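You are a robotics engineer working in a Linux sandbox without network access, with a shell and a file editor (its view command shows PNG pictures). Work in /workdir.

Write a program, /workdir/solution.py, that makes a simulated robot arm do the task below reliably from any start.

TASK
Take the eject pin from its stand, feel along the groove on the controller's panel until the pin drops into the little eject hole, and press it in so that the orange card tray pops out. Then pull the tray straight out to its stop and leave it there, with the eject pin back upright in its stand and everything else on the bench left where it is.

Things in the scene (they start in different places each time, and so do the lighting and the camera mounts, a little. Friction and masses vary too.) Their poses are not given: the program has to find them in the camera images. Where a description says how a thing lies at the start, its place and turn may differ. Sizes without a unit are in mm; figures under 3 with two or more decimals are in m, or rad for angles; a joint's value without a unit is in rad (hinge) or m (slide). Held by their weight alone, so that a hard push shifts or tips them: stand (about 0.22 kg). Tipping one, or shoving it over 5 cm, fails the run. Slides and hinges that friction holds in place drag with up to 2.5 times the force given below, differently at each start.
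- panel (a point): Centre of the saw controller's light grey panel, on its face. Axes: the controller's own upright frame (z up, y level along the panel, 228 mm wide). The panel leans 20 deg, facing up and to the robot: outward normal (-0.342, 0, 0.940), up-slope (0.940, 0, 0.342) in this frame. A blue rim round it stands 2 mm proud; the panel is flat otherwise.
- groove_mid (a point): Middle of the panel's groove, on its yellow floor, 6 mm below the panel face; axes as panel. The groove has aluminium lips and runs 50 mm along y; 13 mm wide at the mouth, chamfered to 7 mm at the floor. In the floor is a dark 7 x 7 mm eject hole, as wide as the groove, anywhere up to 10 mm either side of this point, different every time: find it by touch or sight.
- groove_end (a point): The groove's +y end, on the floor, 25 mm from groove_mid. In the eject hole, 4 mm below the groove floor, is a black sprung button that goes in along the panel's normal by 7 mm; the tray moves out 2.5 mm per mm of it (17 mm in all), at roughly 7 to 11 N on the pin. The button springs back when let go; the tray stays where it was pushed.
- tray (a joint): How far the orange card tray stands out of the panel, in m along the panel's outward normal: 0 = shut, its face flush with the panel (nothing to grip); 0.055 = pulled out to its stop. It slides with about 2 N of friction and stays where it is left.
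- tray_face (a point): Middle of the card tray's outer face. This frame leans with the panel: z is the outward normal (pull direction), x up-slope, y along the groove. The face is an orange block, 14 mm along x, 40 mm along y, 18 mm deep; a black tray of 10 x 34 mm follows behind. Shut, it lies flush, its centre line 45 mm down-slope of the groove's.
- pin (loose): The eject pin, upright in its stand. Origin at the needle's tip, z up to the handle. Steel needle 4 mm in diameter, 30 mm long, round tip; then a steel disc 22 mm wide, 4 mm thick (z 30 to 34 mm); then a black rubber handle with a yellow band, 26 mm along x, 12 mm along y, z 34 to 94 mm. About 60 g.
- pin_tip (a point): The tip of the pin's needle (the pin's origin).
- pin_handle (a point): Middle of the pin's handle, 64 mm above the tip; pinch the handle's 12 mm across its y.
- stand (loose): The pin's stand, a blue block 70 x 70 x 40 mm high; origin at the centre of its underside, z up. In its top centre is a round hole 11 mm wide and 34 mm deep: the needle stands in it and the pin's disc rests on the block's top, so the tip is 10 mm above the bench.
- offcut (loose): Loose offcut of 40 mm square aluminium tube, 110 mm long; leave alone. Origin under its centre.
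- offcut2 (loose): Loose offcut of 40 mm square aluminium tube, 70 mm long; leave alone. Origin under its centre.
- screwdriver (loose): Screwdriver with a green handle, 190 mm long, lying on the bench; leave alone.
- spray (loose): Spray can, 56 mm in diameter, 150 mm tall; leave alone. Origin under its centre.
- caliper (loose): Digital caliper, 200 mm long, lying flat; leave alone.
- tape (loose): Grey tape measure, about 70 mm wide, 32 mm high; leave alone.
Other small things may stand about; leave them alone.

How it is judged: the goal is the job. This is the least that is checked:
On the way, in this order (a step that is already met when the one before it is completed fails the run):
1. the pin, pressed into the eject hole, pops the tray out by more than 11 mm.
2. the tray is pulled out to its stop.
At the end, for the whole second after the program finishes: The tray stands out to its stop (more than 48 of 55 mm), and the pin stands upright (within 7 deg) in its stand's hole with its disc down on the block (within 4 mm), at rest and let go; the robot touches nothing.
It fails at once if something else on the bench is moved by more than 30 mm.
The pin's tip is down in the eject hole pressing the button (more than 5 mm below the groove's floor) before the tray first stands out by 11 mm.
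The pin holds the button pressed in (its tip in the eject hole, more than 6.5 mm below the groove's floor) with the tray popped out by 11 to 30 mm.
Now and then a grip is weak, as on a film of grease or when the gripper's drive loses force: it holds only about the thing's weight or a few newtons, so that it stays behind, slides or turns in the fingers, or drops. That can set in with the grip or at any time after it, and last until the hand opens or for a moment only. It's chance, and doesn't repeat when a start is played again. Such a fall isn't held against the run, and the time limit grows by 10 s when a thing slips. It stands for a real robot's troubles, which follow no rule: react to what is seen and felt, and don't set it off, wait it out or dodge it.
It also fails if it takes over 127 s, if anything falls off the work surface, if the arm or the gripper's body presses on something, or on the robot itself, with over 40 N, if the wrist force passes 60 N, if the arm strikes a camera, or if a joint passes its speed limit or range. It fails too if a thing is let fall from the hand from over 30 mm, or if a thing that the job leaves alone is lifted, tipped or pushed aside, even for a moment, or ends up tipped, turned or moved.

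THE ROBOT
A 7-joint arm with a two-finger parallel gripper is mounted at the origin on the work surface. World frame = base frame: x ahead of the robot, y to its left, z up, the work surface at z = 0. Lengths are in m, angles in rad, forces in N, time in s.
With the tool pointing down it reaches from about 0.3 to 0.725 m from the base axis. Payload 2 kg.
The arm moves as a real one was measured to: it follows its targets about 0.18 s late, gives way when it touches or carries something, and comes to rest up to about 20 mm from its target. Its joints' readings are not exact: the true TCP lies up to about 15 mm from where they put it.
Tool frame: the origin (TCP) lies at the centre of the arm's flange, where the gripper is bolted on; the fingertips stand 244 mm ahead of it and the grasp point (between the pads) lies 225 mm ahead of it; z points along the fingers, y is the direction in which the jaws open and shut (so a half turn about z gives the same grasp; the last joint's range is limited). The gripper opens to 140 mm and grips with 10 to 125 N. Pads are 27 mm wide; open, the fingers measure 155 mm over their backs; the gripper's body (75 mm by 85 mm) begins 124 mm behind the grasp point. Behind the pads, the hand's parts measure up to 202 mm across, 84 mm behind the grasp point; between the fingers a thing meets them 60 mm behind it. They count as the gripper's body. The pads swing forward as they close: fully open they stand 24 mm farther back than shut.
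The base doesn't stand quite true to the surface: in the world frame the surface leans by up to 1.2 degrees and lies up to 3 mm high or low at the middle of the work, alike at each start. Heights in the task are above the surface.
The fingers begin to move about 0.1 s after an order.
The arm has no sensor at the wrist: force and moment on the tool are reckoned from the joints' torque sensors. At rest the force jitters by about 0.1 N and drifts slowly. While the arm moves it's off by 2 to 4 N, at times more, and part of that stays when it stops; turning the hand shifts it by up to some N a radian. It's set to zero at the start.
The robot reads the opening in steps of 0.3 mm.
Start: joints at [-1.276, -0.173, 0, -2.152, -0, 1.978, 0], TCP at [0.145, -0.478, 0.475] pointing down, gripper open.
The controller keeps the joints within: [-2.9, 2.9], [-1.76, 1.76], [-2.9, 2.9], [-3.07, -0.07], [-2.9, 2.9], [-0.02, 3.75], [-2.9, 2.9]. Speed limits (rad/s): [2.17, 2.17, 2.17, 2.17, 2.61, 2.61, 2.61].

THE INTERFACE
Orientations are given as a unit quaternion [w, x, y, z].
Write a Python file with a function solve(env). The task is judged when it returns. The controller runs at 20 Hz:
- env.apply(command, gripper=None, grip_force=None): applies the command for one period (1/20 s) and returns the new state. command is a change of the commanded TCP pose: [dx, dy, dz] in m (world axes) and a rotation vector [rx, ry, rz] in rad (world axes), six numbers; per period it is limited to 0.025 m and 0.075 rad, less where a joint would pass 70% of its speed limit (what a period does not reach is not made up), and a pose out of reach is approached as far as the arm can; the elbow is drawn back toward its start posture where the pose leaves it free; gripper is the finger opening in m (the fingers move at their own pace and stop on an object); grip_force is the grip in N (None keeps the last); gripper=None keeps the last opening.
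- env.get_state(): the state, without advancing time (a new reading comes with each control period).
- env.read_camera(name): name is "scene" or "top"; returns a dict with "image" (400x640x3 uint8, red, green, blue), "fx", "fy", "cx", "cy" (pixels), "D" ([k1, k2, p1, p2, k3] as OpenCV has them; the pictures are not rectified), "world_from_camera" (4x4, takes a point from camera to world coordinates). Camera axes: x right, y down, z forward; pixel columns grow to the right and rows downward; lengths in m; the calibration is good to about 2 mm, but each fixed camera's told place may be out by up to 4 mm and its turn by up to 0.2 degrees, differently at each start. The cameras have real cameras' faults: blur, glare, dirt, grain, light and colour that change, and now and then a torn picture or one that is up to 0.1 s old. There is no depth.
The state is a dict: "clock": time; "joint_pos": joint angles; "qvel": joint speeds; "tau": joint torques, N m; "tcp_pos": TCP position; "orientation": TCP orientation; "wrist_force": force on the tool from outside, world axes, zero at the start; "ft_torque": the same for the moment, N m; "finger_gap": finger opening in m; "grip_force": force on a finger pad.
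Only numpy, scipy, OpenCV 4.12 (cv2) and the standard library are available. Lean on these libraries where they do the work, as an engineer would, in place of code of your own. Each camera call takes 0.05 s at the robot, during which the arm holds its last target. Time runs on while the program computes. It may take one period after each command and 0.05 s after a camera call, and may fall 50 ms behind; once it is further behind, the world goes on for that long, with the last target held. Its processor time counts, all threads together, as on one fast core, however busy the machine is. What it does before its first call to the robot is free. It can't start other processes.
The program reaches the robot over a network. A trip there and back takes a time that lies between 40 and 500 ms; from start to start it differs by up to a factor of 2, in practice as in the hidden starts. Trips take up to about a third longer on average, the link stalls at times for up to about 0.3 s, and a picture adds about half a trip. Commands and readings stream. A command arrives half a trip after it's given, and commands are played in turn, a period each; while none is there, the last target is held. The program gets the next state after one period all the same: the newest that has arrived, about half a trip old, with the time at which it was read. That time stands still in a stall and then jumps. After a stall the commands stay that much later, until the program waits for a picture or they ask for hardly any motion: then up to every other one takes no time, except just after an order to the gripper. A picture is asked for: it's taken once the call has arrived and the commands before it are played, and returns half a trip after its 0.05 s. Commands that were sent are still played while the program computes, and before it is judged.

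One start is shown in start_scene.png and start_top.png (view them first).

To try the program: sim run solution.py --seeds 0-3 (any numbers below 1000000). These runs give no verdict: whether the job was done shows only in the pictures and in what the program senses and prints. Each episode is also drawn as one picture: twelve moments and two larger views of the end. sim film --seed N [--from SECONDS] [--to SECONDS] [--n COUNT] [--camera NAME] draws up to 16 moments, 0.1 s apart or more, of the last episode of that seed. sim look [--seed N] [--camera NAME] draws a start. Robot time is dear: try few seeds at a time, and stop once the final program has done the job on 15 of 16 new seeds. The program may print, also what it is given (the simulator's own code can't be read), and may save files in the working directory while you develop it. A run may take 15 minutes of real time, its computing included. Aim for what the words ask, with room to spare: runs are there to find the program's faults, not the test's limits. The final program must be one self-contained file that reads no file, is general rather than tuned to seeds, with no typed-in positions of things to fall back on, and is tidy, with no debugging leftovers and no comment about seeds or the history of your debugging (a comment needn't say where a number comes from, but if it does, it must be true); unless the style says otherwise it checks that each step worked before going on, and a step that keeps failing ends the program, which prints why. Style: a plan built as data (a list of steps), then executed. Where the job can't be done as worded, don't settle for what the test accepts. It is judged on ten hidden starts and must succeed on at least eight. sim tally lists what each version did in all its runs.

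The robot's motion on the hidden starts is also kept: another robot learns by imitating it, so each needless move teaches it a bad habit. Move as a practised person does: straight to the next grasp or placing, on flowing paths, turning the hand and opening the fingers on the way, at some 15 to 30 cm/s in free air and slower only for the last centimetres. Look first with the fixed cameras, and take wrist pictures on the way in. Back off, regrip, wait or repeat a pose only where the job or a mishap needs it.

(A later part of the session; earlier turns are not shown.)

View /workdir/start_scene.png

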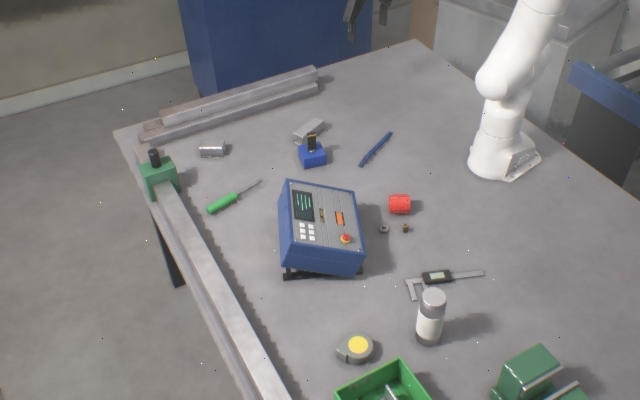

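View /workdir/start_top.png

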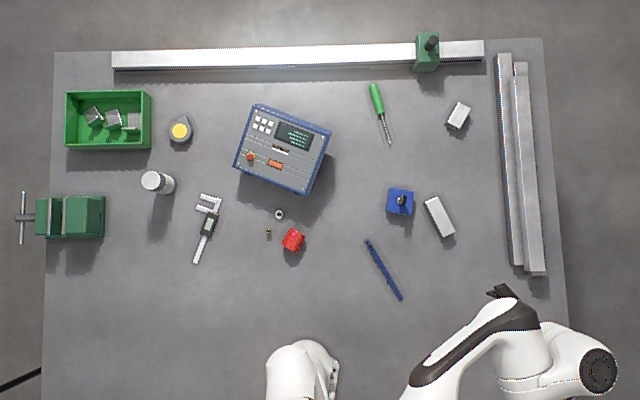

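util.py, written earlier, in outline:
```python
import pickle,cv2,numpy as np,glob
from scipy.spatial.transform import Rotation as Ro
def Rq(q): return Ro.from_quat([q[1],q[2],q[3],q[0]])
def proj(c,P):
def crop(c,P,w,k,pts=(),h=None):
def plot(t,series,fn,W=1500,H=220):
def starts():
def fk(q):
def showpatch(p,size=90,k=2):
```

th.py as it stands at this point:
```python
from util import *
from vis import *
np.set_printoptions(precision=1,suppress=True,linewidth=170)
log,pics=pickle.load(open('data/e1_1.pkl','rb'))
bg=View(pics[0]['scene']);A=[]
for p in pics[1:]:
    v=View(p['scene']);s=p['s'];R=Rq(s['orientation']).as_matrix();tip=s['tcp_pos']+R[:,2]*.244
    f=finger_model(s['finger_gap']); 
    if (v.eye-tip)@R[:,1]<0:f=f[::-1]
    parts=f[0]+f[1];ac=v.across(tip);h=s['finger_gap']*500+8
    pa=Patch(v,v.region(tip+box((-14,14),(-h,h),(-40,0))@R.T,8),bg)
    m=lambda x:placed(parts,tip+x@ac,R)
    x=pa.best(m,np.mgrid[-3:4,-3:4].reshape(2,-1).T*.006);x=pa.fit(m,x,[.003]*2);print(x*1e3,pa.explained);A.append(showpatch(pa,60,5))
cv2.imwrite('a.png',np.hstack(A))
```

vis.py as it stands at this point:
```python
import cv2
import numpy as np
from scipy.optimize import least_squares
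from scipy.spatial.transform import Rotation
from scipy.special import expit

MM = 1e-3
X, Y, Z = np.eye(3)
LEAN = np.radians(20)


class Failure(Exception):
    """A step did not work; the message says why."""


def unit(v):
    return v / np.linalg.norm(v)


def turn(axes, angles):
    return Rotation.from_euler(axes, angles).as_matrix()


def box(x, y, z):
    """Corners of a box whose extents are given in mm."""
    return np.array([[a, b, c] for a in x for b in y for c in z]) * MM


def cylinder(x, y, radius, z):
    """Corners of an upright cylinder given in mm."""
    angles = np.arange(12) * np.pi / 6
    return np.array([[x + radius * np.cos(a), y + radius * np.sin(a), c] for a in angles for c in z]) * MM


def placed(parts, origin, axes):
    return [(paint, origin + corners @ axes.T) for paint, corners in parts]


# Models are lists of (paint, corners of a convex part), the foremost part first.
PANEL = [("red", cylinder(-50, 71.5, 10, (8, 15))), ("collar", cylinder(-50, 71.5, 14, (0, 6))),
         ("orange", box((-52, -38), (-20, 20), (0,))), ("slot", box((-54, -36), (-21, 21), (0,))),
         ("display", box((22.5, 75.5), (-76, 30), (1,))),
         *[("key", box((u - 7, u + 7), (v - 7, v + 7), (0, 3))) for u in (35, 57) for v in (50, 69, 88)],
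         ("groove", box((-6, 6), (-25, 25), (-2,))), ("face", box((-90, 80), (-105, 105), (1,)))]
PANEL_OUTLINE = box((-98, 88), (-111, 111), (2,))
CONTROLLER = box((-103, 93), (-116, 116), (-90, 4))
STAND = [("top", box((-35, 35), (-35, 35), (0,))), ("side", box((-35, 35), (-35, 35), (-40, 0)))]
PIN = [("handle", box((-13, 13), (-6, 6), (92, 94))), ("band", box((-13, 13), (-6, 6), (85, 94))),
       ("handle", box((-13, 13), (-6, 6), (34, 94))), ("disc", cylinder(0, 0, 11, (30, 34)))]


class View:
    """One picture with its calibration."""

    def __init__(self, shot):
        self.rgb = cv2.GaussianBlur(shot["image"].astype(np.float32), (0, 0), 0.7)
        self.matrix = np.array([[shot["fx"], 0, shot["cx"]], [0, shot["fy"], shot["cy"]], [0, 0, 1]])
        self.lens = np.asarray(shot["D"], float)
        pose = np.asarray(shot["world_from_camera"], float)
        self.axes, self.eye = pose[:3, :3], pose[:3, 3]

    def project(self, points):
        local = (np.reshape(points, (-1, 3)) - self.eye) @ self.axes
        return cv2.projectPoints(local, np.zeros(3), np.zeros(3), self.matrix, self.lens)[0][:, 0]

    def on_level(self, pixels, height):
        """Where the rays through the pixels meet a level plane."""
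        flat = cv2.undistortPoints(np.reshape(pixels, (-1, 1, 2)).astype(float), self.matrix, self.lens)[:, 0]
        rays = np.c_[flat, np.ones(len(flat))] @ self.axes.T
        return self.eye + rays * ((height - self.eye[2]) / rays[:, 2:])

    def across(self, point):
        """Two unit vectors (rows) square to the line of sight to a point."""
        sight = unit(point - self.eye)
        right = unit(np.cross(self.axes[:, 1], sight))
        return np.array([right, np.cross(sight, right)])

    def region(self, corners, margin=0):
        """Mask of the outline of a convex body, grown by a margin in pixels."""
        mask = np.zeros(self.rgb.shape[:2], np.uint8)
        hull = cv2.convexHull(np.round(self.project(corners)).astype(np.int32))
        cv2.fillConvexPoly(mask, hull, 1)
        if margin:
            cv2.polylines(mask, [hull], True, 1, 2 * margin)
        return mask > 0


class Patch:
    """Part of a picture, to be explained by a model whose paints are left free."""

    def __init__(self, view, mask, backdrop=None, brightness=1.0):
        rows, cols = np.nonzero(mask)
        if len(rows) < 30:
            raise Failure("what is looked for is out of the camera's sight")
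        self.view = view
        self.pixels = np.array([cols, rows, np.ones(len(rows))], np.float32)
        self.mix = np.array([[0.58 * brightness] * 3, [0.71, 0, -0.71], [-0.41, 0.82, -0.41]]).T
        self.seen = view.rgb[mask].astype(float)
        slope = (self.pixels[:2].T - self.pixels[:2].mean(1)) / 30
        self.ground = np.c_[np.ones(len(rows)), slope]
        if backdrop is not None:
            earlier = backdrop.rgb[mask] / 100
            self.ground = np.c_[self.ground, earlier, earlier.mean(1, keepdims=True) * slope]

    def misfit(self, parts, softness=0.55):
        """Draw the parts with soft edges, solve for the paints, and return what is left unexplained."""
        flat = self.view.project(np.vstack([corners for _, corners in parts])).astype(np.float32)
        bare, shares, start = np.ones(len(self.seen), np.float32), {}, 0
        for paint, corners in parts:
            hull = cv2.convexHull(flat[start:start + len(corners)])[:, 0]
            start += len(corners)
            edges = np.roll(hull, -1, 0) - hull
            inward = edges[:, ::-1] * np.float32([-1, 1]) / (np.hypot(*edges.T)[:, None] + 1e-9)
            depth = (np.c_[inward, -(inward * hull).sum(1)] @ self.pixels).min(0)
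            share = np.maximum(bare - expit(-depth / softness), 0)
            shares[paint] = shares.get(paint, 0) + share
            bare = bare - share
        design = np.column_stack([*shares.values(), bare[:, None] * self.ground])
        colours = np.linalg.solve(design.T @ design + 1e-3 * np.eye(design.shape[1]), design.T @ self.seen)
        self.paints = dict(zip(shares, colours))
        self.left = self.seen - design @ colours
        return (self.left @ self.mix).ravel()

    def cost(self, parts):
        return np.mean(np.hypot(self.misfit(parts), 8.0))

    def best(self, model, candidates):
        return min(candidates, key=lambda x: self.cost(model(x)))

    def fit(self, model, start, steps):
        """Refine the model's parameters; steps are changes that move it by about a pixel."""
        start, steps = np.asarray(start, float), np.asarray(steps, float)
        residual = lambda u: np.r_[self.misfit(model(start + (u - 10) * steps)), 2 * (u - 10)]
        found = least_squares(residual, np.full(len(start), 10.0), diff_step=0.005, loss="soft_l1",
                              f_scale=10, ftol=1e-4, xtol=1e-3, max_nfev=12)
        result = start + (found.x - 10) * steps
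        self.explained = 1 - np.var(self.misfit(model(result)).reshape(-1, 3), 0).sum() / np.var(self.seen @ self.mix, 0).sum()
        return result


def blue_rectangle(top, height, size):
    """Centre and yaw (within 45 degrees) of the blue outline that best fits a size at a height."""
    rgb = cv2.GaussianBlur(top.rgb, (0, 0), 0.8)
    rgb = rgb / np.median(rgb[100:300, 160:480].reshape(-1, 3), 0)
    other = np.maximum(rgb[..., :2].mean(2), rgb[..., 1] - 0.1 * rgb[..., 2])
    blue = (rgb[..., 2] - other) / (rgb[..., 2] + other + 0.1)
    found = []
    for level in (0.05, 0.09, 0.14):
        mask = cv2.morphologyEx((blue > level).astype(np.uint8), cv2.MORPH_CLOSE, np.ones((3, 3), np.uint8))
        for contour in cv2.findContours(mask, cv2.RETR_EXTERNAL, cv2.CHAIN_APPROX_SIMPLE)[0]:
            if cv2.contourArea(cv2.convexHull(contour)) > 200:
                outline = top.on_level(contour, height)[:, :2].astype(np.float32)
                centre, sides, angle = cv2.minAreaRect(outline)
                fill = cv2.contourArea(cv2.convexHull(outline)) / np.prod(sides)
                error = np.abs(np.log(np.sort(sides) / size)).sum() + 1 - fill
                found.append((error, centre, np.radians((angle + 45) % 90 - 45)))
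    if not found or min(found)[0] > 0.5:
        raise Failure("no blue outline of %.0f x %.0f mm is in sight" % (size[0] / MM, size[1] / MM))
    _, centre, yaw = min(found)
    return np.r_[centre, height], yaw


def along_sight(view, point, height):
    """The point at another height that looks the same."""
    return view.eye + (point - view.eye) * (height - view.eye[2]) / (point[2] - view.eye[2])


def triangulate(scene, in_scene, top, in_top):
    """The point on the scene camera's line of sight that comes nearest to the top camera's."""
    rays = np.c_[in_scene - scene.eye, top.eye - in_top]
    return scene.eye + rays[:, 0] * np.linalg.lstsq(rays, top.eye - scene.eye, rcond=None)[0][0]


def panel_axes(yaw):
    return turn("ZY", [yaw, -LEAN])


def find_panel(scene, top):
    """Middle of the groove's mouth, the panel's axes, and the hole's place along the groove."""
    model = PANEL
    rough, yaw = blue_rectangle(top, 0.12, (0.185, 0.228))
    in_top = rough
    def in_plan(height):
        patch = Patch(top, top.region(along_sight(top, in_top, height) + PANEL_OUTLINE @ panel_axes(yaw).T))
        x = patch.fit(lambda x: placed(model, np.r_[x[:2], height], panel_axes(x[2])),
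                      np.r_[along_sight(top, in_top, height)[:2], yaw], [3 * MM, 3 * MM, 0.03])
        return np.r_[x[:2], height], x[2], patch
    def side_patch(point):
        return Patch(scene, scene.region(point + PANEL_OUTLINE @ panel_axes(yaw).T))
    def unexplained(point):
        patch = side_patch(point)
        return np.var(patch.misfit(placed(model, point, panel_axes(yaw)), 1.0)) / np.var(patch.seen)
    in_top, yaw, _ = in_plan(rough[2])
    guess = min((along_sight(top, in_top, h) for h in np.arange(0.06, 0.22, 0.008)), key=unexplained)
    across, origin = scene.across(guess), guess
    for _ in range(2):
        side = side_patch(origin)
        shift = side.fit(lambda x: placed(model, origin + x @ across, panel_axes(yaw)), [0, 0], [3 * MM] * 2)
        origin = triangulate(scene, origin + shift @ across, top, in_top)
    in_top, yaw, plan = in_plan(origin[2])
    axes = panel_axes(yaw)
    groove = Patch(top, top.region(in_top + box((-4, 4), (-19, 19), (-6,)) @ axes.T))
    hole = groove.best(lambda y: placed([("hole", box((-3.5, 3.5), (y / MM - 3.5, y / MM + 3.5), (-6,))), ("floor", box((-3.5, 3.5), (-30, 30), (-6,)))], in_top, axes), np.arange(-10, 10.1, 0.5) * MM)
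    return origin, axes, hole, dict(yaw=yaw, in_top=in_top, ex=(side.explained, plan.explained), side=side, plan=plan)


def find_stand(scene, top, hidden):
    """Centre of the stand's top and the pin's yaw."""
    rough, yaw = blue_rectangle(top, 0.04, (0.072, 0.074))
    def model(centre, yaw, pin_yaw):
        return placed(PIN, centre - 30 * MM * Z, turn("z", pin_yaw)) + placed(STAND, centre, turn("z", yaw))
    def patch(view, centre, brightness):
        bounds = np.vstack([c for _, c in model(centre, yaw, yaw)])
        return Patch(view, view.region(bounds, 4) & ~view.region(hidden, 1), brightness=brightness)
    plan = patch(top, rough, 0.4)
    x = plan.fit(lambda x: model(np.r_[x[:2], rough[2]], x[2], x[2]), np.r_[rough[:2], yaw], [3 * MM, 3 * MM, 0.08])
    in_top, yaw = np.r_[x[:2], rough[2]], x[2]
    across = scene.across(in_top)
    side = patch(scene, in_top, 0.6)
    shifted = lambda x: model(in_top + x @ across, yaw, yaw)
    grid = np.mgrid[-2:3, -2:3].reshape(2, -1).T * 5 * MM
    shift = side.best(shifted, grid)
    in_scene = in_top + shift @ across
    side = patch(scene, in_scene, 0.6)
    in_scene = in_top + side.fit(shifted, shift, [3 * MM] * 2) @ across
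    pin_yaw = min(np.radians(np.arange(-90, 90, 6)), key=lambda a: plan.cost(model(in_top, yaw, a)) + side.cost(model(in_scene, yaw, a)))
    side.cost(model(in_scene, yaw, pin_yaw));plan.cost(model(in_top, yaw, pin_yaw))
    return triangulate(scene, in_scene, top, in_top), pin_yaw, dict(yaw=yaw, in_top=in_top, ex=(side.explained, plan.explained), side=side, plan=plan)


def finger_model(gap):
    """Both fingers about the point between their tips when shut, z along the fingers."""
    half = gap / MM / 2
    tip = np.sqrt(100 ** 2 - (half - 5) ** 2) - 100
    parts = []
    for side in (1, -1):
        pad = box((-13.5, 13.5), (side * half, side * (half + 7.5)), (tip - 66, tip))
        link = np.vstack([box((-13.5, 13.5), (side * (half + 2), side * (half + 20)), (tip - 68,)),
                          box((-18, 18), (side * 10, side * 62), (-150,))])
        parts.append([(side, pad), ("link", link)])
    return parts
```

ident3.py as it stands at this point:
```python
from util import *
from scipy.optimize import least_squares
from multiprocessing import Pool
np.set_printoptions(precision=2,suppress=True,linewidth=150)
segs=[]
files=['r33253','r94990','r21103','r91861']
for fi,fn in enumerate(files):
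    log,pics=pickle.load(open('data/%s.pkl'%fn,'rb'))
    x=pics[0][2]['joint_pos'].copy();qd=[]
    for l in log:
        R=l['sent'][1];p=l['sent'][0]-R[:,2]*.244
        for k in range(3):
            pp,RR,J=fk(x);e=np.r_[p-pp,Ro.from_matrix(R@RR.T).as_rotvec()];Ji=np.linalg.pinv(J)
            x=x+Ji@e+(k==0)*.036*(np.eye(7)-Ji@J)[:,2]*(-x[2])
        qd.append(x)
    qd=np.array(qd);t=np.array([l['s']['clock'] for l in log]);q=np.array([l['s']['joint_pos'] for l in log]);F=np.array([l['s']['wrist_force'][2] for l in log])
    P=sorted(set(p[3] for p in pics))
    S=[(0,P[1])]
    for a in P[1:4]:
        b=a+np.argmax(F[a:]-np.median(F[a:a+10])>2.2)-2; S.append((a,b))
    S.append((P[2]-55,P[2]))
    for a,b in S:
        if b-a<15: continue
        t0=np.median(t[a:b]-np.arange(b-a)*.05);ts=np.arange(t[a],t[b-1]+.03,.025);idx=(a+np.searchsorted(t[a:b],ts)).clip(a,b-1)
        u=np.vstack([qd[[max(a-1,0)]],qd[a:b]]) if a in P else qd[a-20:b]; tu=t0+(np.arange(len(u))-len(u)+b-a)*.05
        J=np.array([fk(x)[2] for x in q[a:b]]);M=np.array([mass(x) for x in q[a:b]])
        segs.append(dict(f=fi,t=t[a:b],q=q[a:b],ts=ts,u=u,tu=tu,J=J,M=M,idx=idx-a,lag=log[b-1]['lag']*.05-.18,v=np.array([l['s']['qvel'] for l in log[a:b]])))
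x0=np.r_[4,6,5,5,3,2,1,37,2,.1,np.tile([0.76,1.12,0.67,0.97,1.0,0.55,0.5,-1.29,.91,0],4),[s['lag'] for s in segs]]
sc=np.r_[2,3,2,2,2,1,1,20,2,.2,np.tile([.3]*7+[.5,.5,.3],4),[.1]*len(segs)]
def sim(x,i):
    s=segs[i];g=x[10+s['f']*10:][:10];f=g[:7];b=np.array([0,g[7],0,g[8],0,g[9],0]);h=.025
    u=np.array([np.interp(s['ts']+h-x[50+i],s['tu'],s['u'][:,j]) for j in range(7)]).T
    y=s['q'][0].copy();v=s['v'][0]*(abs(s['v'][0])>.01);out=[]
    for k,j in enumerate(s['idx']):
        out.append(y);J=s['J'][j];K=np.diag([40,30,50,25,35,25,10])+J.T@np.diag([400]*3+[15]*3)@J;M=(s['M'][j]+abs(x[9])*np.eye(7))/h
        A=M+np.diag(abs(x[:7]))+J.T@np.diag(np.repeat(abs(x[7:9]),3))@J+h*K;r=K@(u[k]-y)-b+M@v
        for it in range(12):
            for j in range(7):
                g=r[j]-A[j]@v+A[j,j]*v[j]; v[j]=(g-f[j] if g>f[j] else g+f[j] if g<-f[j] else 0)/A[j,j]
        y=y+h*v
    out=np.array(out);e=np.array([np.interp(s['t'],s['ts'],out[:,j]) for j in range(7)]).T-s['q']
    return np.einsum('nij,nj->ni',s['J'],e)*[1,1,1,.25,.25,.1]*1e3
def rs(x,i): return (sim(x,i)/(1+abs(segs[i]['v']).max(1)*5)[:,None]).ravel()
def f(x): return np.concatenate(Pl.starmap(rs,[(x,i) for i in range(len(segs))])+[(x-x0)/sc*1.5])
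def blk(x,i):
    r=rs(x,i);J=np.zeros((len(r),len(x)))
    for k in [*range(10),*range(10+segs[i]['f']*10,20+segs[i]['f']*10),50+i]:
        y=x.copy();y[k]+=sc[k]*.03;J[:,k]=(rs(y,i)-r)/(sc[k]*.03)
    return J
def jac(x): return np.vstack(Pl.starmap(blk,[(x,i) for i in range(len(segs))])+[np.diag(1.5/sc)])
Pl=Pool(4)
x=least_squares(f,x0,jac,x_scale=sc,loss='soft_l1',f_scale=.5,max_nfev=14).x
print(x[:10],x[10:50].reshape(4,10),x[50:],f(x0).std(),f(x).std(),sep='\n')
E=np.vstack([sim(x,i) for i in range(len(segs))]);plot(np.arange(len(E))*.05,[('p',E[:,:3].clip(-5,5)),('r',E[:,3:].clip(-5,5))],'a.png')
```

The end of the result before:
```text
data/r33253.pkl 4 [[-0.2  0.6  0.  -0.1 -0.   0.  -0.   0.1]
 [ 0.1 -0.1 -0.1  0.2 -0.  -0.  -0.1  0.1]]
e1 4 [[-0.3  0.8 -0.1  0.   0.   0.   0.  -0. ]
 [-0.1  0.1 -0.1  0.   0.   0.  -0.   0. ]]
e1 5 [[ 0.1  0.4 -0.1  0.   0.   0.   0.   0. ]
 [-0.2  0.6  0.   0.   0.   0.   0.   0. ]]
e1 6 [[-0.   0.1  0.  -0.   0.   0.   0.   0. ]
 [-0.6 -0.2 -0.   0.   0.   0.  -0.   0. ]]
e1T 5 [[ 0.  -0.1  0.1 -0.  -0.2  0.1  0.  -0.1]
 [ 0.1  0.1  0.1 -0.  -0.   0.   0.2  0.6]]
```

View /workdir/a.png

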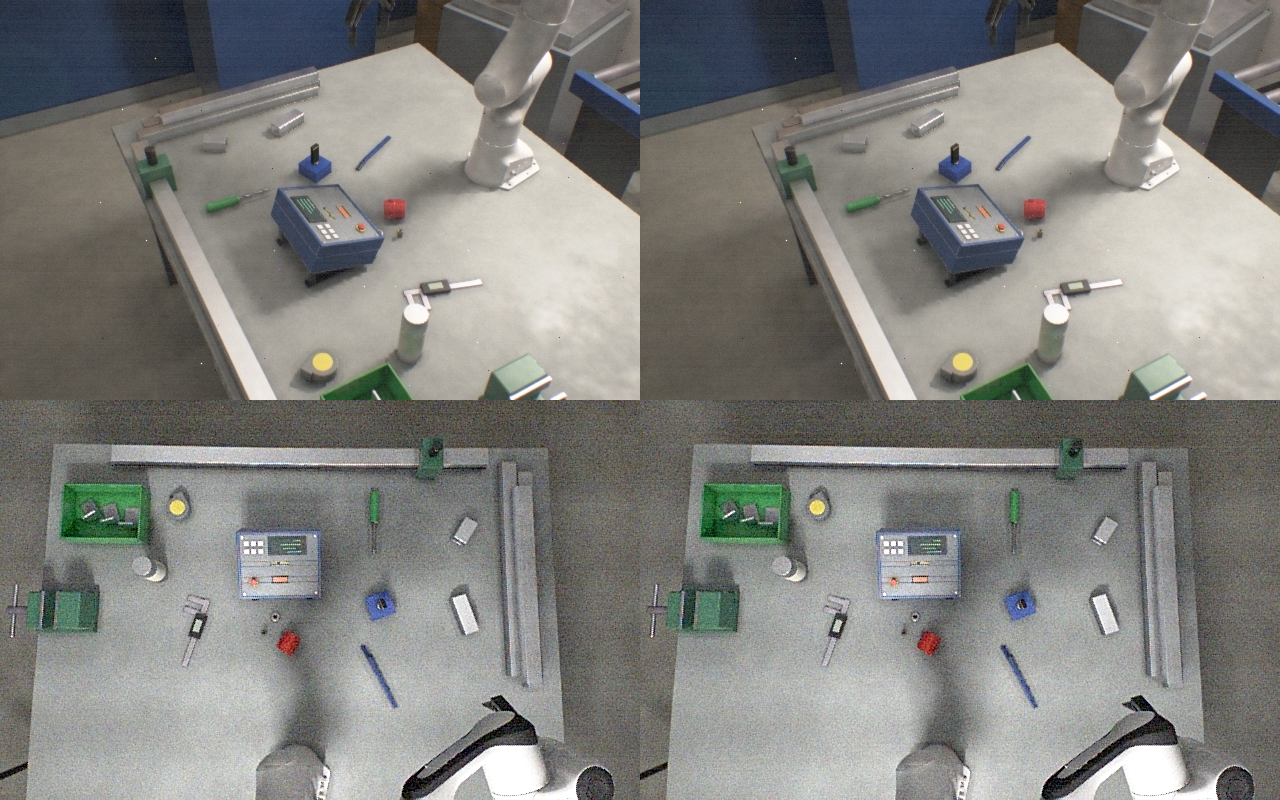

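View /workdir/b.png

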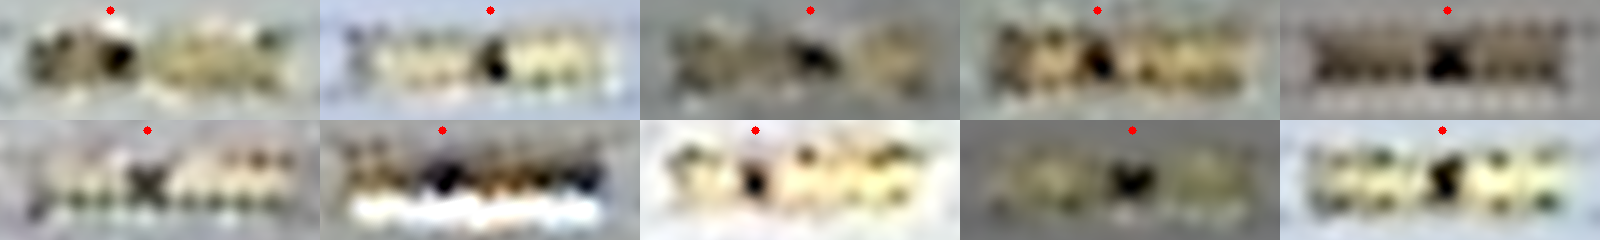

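```bash
cd /workdir; python3 - <<'E'
s=open('vis.py').read()
a=s.index('def along_sight')
head=s[:a]
head=head.replace('''       ("handle", box((-13, 13), (-6, 6), (34, 94))), ("disc", cylinder(0, 0, 11, (30, 34)))]
''','''       ("handle", box((-13, 13), (-6, 6), (34, 94))), ("disc", cylinder(0, 0, 11, (30, 34)))]
NEEDLE = [("needle", cylinder(0, 0, 2, (0.5, 30)))]
STAND_HOLE = [("hole", cylinder(0, 0, 5.5, (0,)))]


def tray_model(out):
    """The tray standing out by some way, in the panel's frame."""
    top = out / MM
    return [("tray", box((-52, -38), (-20, 20), (top,))), ("tray side", box((-52, -38), (-20, 20), (max(top - 18, 0), top))),
            ("stem", box((-50, -40), (-17, 17), (0, top))), ("slot", box((-54, -36), (-21, 21), (0,)))]


def finger_model(gap, side):
    """One finger, about the point where the fingertips meet; z runs along the fingers."""
    half = gap / MM / 2
    tip = np.sqrt(100 ** 2 - (half - 5) ** 2) - 100
    pad = box((-13.5, 13.5), (side * half, side * (half + 7.5)), (tip - 66, tip))
    link = np.vstack([box((-13.5, 13.5), (side * (half + 2), side * (half + 20)), (tip - 68,)),
                      box((-18, 18), (side * 10, side * 62), (-150,))])
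    return [(("pad", side), pad), ("link", link)]


def corners_of(parts):
    return np.vstack([corners for _, corners in parts])
''').replace("np.vstack([corners for _, corners in parts])).astype","corners_of(parts)).astype")
head=head.replace('''    def best(self, model, candidates):
        return min(candidates, key=lambda x: self.cost(model(x)))
''','''    def best(self, model, candidates, softness=0.8):
        return min(candidates, key=lambda x: self.cost(model(x), softness))
''').replace('''    def cost(self, parts):
        return np.mean(np.hypot(self.misfit(parts), 8.0))''','''    def cost(self, parts, softness=0.55):
        return np.mean(np.hypot(self.misfit(parts, softness), 8.0))''')
s=head+'''def along_sight(view, point, height):
    """The point at another height that looks the same."""
    return view.eye + (point - view.eye) * (height - view.eye[2]) / (point[2] - view.eye[2])


def triangulate(scene, in_scene, top, in_top):
    """The point on the scene camera's line of sight that comes nearest to the top camera's."""
    rays = np.c_[in_scene - scene.eye, top.eye - in_top]
    return scene.eye + rays[:, 0] * np.linalg.lstsq(rays, top.eye - scene.eye, rcond=None)[0][0]


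def grid(*ranges):
    return np.stack(np.meshgrid(*ranges), -1).reshape(-1, len(ranges))


def panel_axes(yaw):
    return turn("ZY", [yaw, -LEAN])


def find_panel(scene, top):
    """Middle of the groove's mouth, the panel's axes, and the hole's place along the groove."""
    def patch(view, point):
        return Patch(view, view.region(point + PANEL_OUTLINE @ panel_axes(yaw).T))

    def from_above(point):
        plan = patch(top, point)
        model = lambda x: placed(PANEL, point + [x[0], x[1], 0], panel_axes(x[2]))
        x = plan.fit(model, plan.best(model, grid(steps, steps, [yaw])), [3 * MM, 3 * MM, 0.03])
        return point + [x[0], x[1], 0], x[2], plan.explained

    def unexplained(point):
        side = patch(scene, point)
        return np.var(side.misfit(placed(PANEL, point, panel_axes(yaw)), 1.0)) / np.var(side.seen)

    steps = np.array([-6, 0, 6]) * MM
    in_top, yaw = blue_rectangle(top, 0.12, (0.185, 0.228))
    in_top, yaw, _ = from_above(in_top)
    origin = min((along_sight(top, in_top, height) for height in np.arange(0.06, 0.22, 0.008)), key=unexplained)
    across = scene.across(origin)
    for _ in range(2):
        side = patch(scene, origin)
        model = lambda x: placed(PANEL, origin + x @ across, panel_axes(yaw))
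        shift = side.fit(model, side.best(model, grid(steps, steps)), [3 * MM] * 2)
        origin = triangulate(scene, origin + shift @ across, top, in_top)
    in_top, yaw, explained = from_above(along_sight(top, in_top, origin[2]))
    TRACE('panel', origin*1e3, yaw*57.3, explained, side.explained, (in_top-origin)*1e3, side)
    if min(explained, side.explained) < 0.5 or np.linalg.norm(in_top - origin) > 20 * MM:
        raise Failure("the two pictures do not show the panel clearly")
    axes = panel_axes(yaw)
    places = np.arange(-10, 10.1, 0.5) * MM
    floor = top.project(in_top - 6 * MM * axes[:, 2] + np.outer(places, axes[:, 1]))
    shade = cv2.remap(top.rgb, floor[None].astype(np.float32), None, cv2.INTER_CUBIC)[0].sum(1)
    return origin, axes, places[np.argmin(shade)]


def stand_model(centre, yaw, pin_yaw=None):
    """The stand about the centre of its top, with the pin in it if that has a yaw."""
    inside = placed(STAND_HOLE, centre, np.eye(3)) if pin_yaw is None else placed(PIN, centre - 30 * MM * Z, turn("z", pin_yaw))
    return inside + placed(STAND, centre, turn("z", yaw))


def stand_patch(view, centre, yaw, hidden):
    mask = view.region(corners_of(stand_model(centre, yaw, yaw)), 4)
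    for corners in hidden:
        mask &= ~view.region(corners, 1)
    return Patch(view, mask, brightness=0.5)


def find_stand(scene, top, controller):
    """Centre of the stand's top, the stand's yaw, and the yaw of the pin in it."""
    rough, yaw = blue_rectangle(top, 0.04, (0.072, 0.074))
    plan = stand_patch(top, rough, yaw, [controller])
    x = plan.fit(lambda x: stand_model(rough + [x[0], x[1], 0], x[2], x[2]), [0, 0, yaw], [3 * MM, 3 * MM, 0.08])
    in_top, yaw = rough + [x[0], x[1], 0], x[2]
    across, steps = scene.across(in_top), np.arange(-15, 16, 5) * MM
    model = lambda x: stand_model(in_top + x @ across, yaw, yaw)
    shift = stand_patch(scene, in_top, yaw, [controller]).best(model, grid(steps, steps))
    side = stand_patch(scene, in_top + shift @ across, yaw, [controller])
    in_scene = in_top + side.fit(model, shift, [3 * MM] * 2) @ across
    TRACE('stand', in_scene*1e3, yaw*57.3, plan.explained, side.explained, (in_top-in_scene)*1e3, side)
    if min(plan.explained, side.explained) < 0.55:
        raise Failure("the two pictures do not show the stand clearly")
    pin_yaw = min(yaw + np.radians([0, 30, -30, 60, -60, 90]),
                  key=lambda a: plan.cost(stand_model(in_top, yaw, a)) + side.cost(stand_model(in_scene, yaw, a)))
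    return triangulate(scene, in_scene, top, in_top), yaw, pin_yaw


def hand_model(view, point, axes, gap, held=()):
    near = np.sign((view.eye - point) @ axes[:, 1])
    return placed([*finger_model(gap, near), *held, *finger_model(gap, -near)], point, axes)


def slipped(grip, slip):
    """The pin's pose in the hand after it slid across and along the pads and turned between them."""
    pivot, swing = -19 * MM * Z, turn("y", slip[2])
    return pivot + swing @ (grip[0] - pivot) + [slip[0], 0, slip[1]], swing @ grip[1]


def find_hand(view, backdrop, point, axes, gap, reach, grip=None):
    """Where the fingertips are seen, and the pin's pose in the hand if it holds it."""
    across, half = view.across(point), gap / MM / 2 + 8
    steps = np.linspace(-reach, reach, 7)
    fingers = point + box((-14, 14), (-half, half), (-45, 0)) @ axes.T
    def model(x):
        held = [] if grip is None else placed(PIN + NEEDLE, *slipped(grip, x[2:]))
        return hand_model(view, point + x[:2] @ across, axes, gap, held)
    if grip is None:
        patch = Patch(view, view.region(fingers, 9), backdrop)
        x = patch.fit(model, patch.best(model, grid(steps, steps)), [3 * MM] * 2)
    else:
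        swept = [slipped(grip, [0, down, angle])[0] for down in (0, 25 * MM) for angle in (-0.5, 0, 0.5)]
        patch = Patch(view, view.region(np.vstack([fingers, point + swept @ axes.T]), 6), backdrop)
        scale = np.array([3 * MM] * 4 + [0.05])
        x = patch.best(model, grid(steps[::2], steps[::2], [0], [0], [0]))
        kept = patch.fit(model, x, scale)
        x = patch.best(model, grid([kept[0]], [0], [0], np.arange(-5, 41, 5) * MM, np.radians(np.arange(-42, 43, 7))))
        moved = patch.fit(model, x, scale)
        TRACE(' kept/moved', kept*[1e3,1e3,1e3,1e3,57], moved*[1e3,1e3,1e3,1e3,57], patch.cost(model(kept)), patch.cost(model(moved)))
        x = moved if patch.cost(model(moved)) < 0.99 * patch.cost(model(kept)) else kept
        patch.cost(model(x))
    TRACE('hand', x[:2]*1e3, x[2:4]*1e3, x[4:]*57.3, patch.explained, patch)
    if patch.explained < 0.7:
        raise Failure("the picture does not show the fingers clearly")
    return point + x[:2] @ across, grip and slipped(grip, x[2:])


def find_tray(view, origin, axes, hidden):
    """How far the tray stands out."""
    mask = view.region(origin + box((-54, -36), (-21, 21), (0, 58)) @ axes.T, 3)
    for corners in hidden:
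        mask &= ~view.region(corners, 1)
    patch = Patch(view, mask, brightness=0.25)
    out = patch.best(lambda out: placed(tray_model(out), origin, axes), np.arange(0, 62) * MM, 0.55)
    patch.cost(placed(tray_model(out), origin, axes))
    TRACE('tray', out*1e3, patch.paints['tray'], patch)
    return out


def TRACE(*a): pass
'''
open('vis.py','w').write(s)
E
cat > th.py <<'E'
from util import *
import vis,time
from vis import *
np.set_printoptions(precision=1,suppress=True,linewidth=170)
A=[]
def T(*a):
    print(*[round(x,3) if isinstance(x,float) else x for x in a if not isinstance(x,Patch)])
    if isinstance(a[-1],Patch) and a[0] in('hand','tray'): A.append(showpatch(a[-1],60,3))
vis.TRACE=T
for f,S,Tt in starts():
    s,t=View(S[0]),View(Tt[0]);o,ax,h=find_panel(s,t);print(h,find_stand(s,t,o+CONTROLLER@ax.T)[2]*57.3)
DOWN=turn('x',np.pi)
for fn,d,L in(('r33253',[-1,13,6],36),('r94990',[2.81,10.49,-5.31],35.8),('r21103',[2.65,2.43,-1.56],35.6),('r91861',[-.81,3.6,-2.7],37.8)):
    log,pics=pickle.load(open('data/%s.pkl'%fn,'rb'));bg=View(pics[1][1]);o,ax,h=find_panel(bg,View(pics[0][1]));print(fn)
    for k in ((3,4) if len(pics)<7 else(5,7)):
        s=pics[k][2];R=Rq(s['orientation']).as_matrix();t0=time.process_time();v=View(pics[k][1])
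        find_hand(v,bg,s['tcp_pos']+R[:,2]*.244+np.array(d)*1e-3,R,s['finger_gap'],.006,(Z*L*1e-3,DOWN));print(time.process_time()-t0)
    find_tray(v,o,ax,[]);find_tray(View(pics[-1][1]),o,ax,[])
cv2.imwrite('a.png',np.vstack([np.hstack(A[:8]),np.hstack(A[8:])]))
E
OMP_NUM_THREADS=1 OPENBLAS_NUM_THREADS=1 python3 th.py
```

View /workdir/a.png

```text
panel [670.9  59.  136.8] -16.918 0.808 0.869 [ 6.5 -3.9  0. ]
stand [ 445.8 -187.9   42.9] -33.436 0.83 0.898 [ 7.3 -1.  -2.9]
0.0085 -33.43552699773202
panel [699.8  42.5 130.6] -8.285 0.818 0.842 [-2.2  1.1  0. ]
stand [ 446.9 -233.7   41. ] -23.935 0.823 0.899 [-4.1  3.1 -1. ]
-0.0025 -23.93511201123669
panel [683.   -3.3 127.2] -14.884 0.797 0.723 [-0.7  0.2  0. ]
stand [ 564.5 -190.1   37.6] 2.139 0.835 0.958 [-3.9 -0.6  2.4]
-0.0025 2.1389700206279607
panel [553.   53.1 126.1] -11.884 0.843 0.911 [ 6.7 -4.7  0. ]
stand [ 465.3 -254.2   34.9] -27.146 0.803 0.941 [ 4.5 -6.8  5.1]
0.0045000000000000005 -27.14636064019859
panel [594.8 -32.5 127.8] 0.823 0.781 0.872 [ 0.1 -0.2  0. ]
stand [ 452.9 -229.8   37.8] -0.066 0.652 0.956 [-0.4 -1.9  2.2]
-0.0015 -0.06606637127092792
panel [571.2  47.5 125.9] 1.735 0.691 0.691 [-3.6  1.8  0. ]
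stand [ 468.4 -239.    36.4] 20.624 0.819 0.928 [-6.4 -0.2  3.6]
0.0025 20.624460872341643
panel [674.7  90.4 130.1] -10.435 0.682 0.85 [ 2.2 -1.6  0. ]
stand [ 449.5 -236.1   39.1] -13.866 0.829 0.908 [ 4.7 -3.2  0.9]
0.007 -13.866217613577104
panel [682.5  42.6 128.5] 14.428 0.83 0.844 [ 6.5 -4.   0. ]
stand [ 454.  -267.4   36.9] -31.705 0.818 0.895 [ 3.3 -4.3  3.1]
0.009000000000000001 -31.705387459155265
panel [618.5 120.9 126.3] 12.844 0.764 0.696 [-1.9  1.2  0. ]
stand [ 445.2 -269.1   38.1] -17.444 0.867 0.938 [-2.9 -0.2  1.9]
-0.0025 -17.443552687503445
panel [650.5 148.5 129. ] 14.367 0.816 0.821 [-5.1  3.3  0. ]
stand [ 517.4 -312.3   37.9] 4.701 0.885 0.842 [-6.7  1.1  2.1]
-0.001 4.701017299986442
panel [670.8  58.9 137.4] -16.924 0.808 0.867 [ 6.4 -3.8  0. ]
r33253
 kept/moved [ 5.6 -2.7 -2.7 -2.3 -3.3] [ 6.  -1.7  2.7 29.2 48.7] 12.117 11.885
hand [ 6.  -1.7] [ 2.7 29.2] [49.] 0.922
0.19629971499999987
 kept/moved [-0.  -1.6 -3.2 -0.8 -0.3] [  0.3  -0.9   0.1  22.7 -14.7] 11.093 10.871
hand [ 0.3 -0.9] [ 0.1 22.7] [-14.7] 0.957
0.14184605699999997
tray 10.0 [233.3 160.  106.5]
tray 55.0 [250.8 180.9 126.1]
panel [553.   53.2 126.1] -11.937 0.841 0.911 [ 6.6 -4.7  0. ]
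r94990
 kept/moved [ 2.2 -2.5  1.   7.7 -2.5] [ 1.5 -1.4  2.5 24.6 31.8] 11.001 10.567
hand [ 1.5 -1.4] [ 2.5 24.6] [32.] 0.949
0.19683733499999967
 kept/moved [-0.4  0.2  0.8  1.2 -0.3] [-0.1  0.3  0.2 10.8 -1.1] 9.894 9.838
hand [-0.4  0.2] [0.8 1.2] [-0.3] 0.957
0.14954870200000014
tray 18.0 [234.5 154.4 104.8]
tray 55.0 [244.2 159.4 108.2]
panel [594.7 -32.4 127.7] 0.824 0.781 0.882 [ 0.1 -0.2  0. ]
r21103
 kept/moved [ 3.2  0.6 -0.2 -0.3 -0.2] [ 3.1  0.6 -0.2 -0.4 -0.2] 9.229 9.229
hand [3.2 0.6] [-0.2 -0.3] [-0.2] 0.971
0.13410918800000005
 kept/moved [ 0.2  0.6 -2.2  3.9 -2.9] [-0.4  2.  -7.7 12.9 48.3] 10.579 10.339
hand [-0.4  2. ] [-7.7 12.9] [48.6] 0.95
0.15985436799999952
tray 23.0 [178.5 128.5 102.3]
tray 54.0 [216.8 125.8  85.9]
panel [683.   -3.2 127.2] -14.747 0.8 0.716 [-0.6  0.1  0. ]
r91861
 kept/moved [ 2.6 -1.5 -2.  -1.4 -3.4] [ 2.6 -1.5 -2.  -1.4 -3.4] 11.702 11.702
hand [ 2.6 -1.5] [-2.  -1.4] [-3.4] 0.959
0.18370410899999978
 kept/moved [ -1.6   1.    1.9 -15.9   2.8] [-0.6  1.4 -5.2 13.7 15.8] 11.206 10.862
hand [-0.6  1.4] [-5.2 13.7] [15.9] 0.967
0.18545121899999994
tray 1.0 [200.1 131.6 103.2]
tray 1.0 [200.1 131.6 103.2]
```

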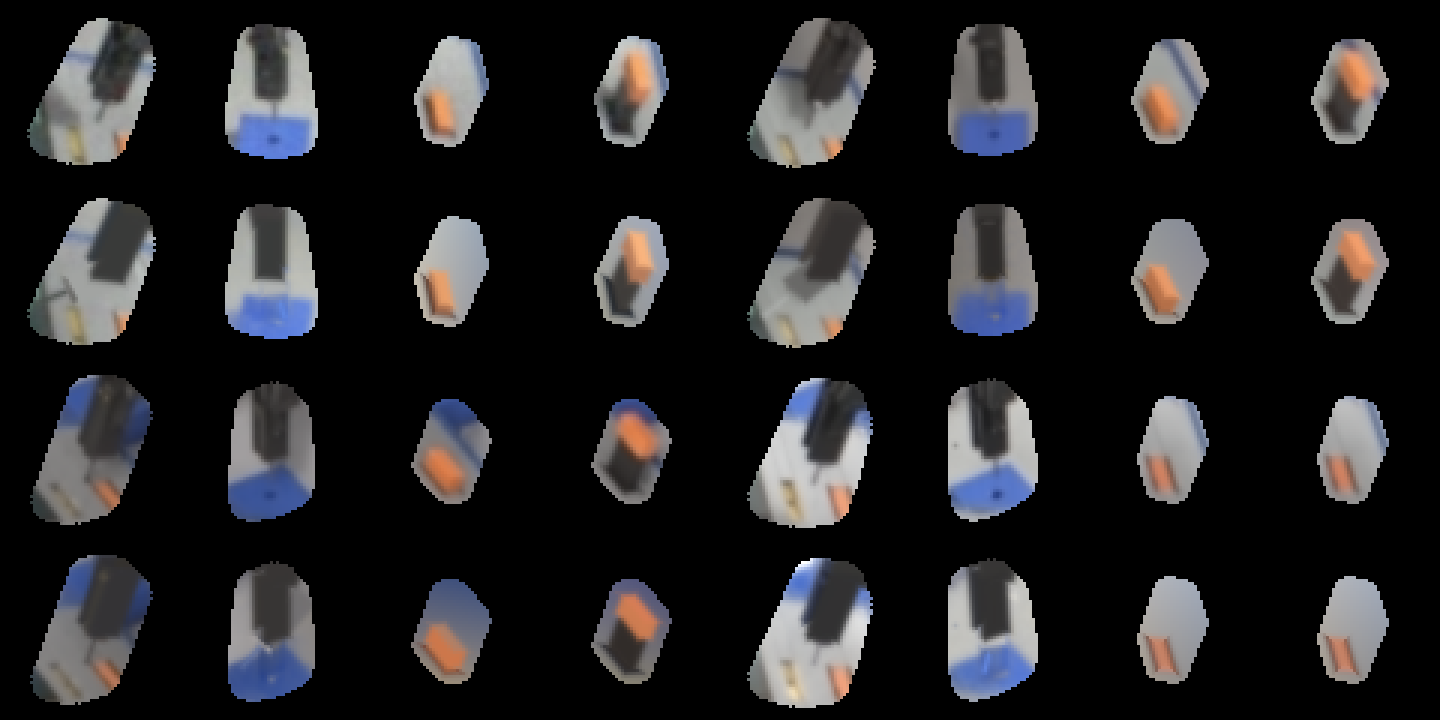

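```bash
cd /workdir; python3 - <<'E'
s=open('vis.py').read()
a=s.index('        slope = (self.pixels');b=s.index('    def misfit')
s=s[:a]+'''        spots = self.pixels[:2].T
        if backdrop is None:
            self.ground = np.c_[np.ones(len(spots)), (spots - spots.mean(0)) / 30]
        else:
            # The ground is an earlier picture under new light, with soft shadows cast on it.
            earlier = backdrop[mask] / 100
            knots = np.unique(np.round(spots / 9), axis=0) * 9
            shadows = np.exp(-((spots[:, None] - knots) ** 2).sum(2) / 70)
            self.ground = np.c_[np.ones(len(spots)), earlier, earlier.mean(1, keepdims=True) * shadows]

'''+s[b:]
s=s.replace('''("tray side", box((-52, -38), (-20, 20), (max(top - 18, 0), top))),
            ("stem", box((-50, -40), (-17, 17), (0, top))), ("slot", box((-54, -36), (-21, 21), (0,)))]''','''
            ("black", box((-50, -40), (-17, 17), (0, top))), ("black", box((-54, -36), (-21, 21), (0,)))]''').replace('''("tray", box((-52, -38), (-20, 20), (top,))), \n''','''("orange", box((-52, -38), (-20, 20), (max(top - 18, 0), top))),\n''')
s=s.replace("def find_tray(view, origin","def find_tray(view, backdrop, origin").replace("Patch(view, mask, brightness=0.25)","Patch(view, mask, backdrop, 0.4)").replace("paints['tray']","paints['orange']")
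s=s.replace('NEEDLE = [("needle", cylinder(0, 0, 2, (0.5, 30)))]','HELD_PIN = [("link", box((-13, 13), (-6, 6), (34, 94))), ("disc", cylinder(0, 0, 11, (30, 34))),\n            ("needle", cylinder(0, 0, 2, (0.5, 30)))]').replace("PIN + NEEDLE","HELD_PIN")
s=s.replace('[(("pad", side), pad), ("link", link)]','[("link", pad), ("link", link)]').replace('"link"','"black"')
s=s.replace('def find_tray(','''def without_pin(view, centre):
    """The picture with the pin in its stand painted out."""
    mask = view.region(centre + cylinder(0, 0, 14, (0, 64)), 2).astype(np.uint8)
    return cv2.inpaint(view.rgb.round().astype(np.uint8), mask, 3, cv2.INPAINT_NS).astype(np.float32)


def find_tray(''')
open('vis.py','w').write(s)
s=open('th.py').read()
s=s.replace("for f,S,Tt in starts():","for f,S,Tt in []:").replace(";print(fn)",";print(fn);bg=without_pin(bg,find_stand(bg,View(pics[0][1]),o+CONTROLLER@ax.T)[0])").replace("find_tray(v,o","find_tray(v,bg,o").replace("[1]),o,ax,[])","[1]),bg,o,ax,[])")
open('th.py','w').write(s)
E
OMP_NUM_THREADS=1 OPENBLAS_NUM_THREADS=1 python3 th.py
```

View /workdir/a.png

```text
panel [670.8  58.9 137.4] -16.924 0.808 0.867 [ 6.4 -3.8  0. ]
r33253
stand [ 445.9 -187.8   42.8] -33.444 0.832 0.903 [ 7.3 -1.1 -2.8]
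 kept/moved [ 6.3 -2.9 -1.9  1.7 -4.1] [ 6.3 -2.9 -1.8  1.6 -4.2] 9.769 9.769
hand [ 6.3 -2.9] [-1.9  1.7] [-4.1] 0.975
0.172802554
 kept/moved [ 0.3 -1.8 -0.8 -0.2 -4.8] [ 0.3 -1.8 -0.7 -0.2 -4.8] 10.101 10.101
hand [ 0.3 -1.8] [-0.8 -0.2] [-4.8] 0.972
0.1430881450000001
tray 10.0 [210.9 144.1  98.9]
tray 56.0 [212.5 149.  106.7]
panel [553.   53.2 126.1] -11.937 0.841 0.911 [ 6.6 -4.7  0. ]
r94990
stand [ 465.5 -254.4   34.9] -26.15 0.798 0.939 [ 4.4 -6.8  5.1]
 kept/moved [ 2.7 -2.  -2.5  1.2  2.3] [ 2.7 -1.9 -1.7  2.8  0.7] 9.175 9.177
hand [ 2.7 -2. ] [-2.5  1.2] [2.3] 0.983
0.14257816600000006
 kept/moved [-0.4  1.8 -1.5  2.3  0.1] [-0.1 -2.1 -0.4 11.  -1.5] 9.021 8.991
hand [-0.4  1.8] [-1.5  2.3] [0.1] 0.975
0.16131061700000004
tray 19.0 [203.3 130.6  87.8]
tray 56.0 [221.9 144.3  98.6]
panel [594.7 -32.4 127.7] 0.824 0.781 0.882 [ 0.1 -0.2  0. ]
r21103
stand [ 452.9 -229.9   37.7] 0.175 0.657 0.956 [-0.6 -1.9  2.3]
 kept/moved [ 2.4  0.3  0.8 -0.8 -2.7] [ 2.4  0.3  0.8 -0.8 -2.7] 8.702 8.702
hand [2.4 0.3] [ 0.8 -0.8] [-2.7] 0.985
0.13430767899999996
 kept/moved [-0.8 -0.  -2.2  1.9  0.6] [-0.8 -0.  -1.   3.2 -7.7] 9.397 9.369
hand [-0.8 -0. ] [-2.2  1.9] [0.6] 0.976
0.1537920610000003
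tray 19.0 [200.5 121.1  79.9]
tray 54.0 [209.2 126.5  85.1]
panel [683.   -3.2 127.2] -14.747 0.8 0.716 [-0.6  0.1  0. ]
r91861
stand [ 564.6 -190.1   37.6] 2.27 0.843 0.957 [-3.9 -0.6  2.4]
 kept/moved [ 2.8 -1.4 -1.9 -0.4 -3.2] [ 2.8 -1.3 -2.1 -0.3 -2.9] 9.602 9.603
hand [ 2.8 -1.4] [-1.9 -0.4] [-3.2] 0.987
0.17112708599999982
 kept/moved [-0.8  0.3 -1.4 -1.  -3.9] [-0.8  0.3 -1.4 -1.  -3.9] 10.116 10.116
hand [-0.8  0.3] [-1.4 -1. ] [-3.9] 0.981
0.1398830069999999
tray 0.0 [202.2 132.9 105.4]
tray 0.0 [202.2 132.9 105.4]
```

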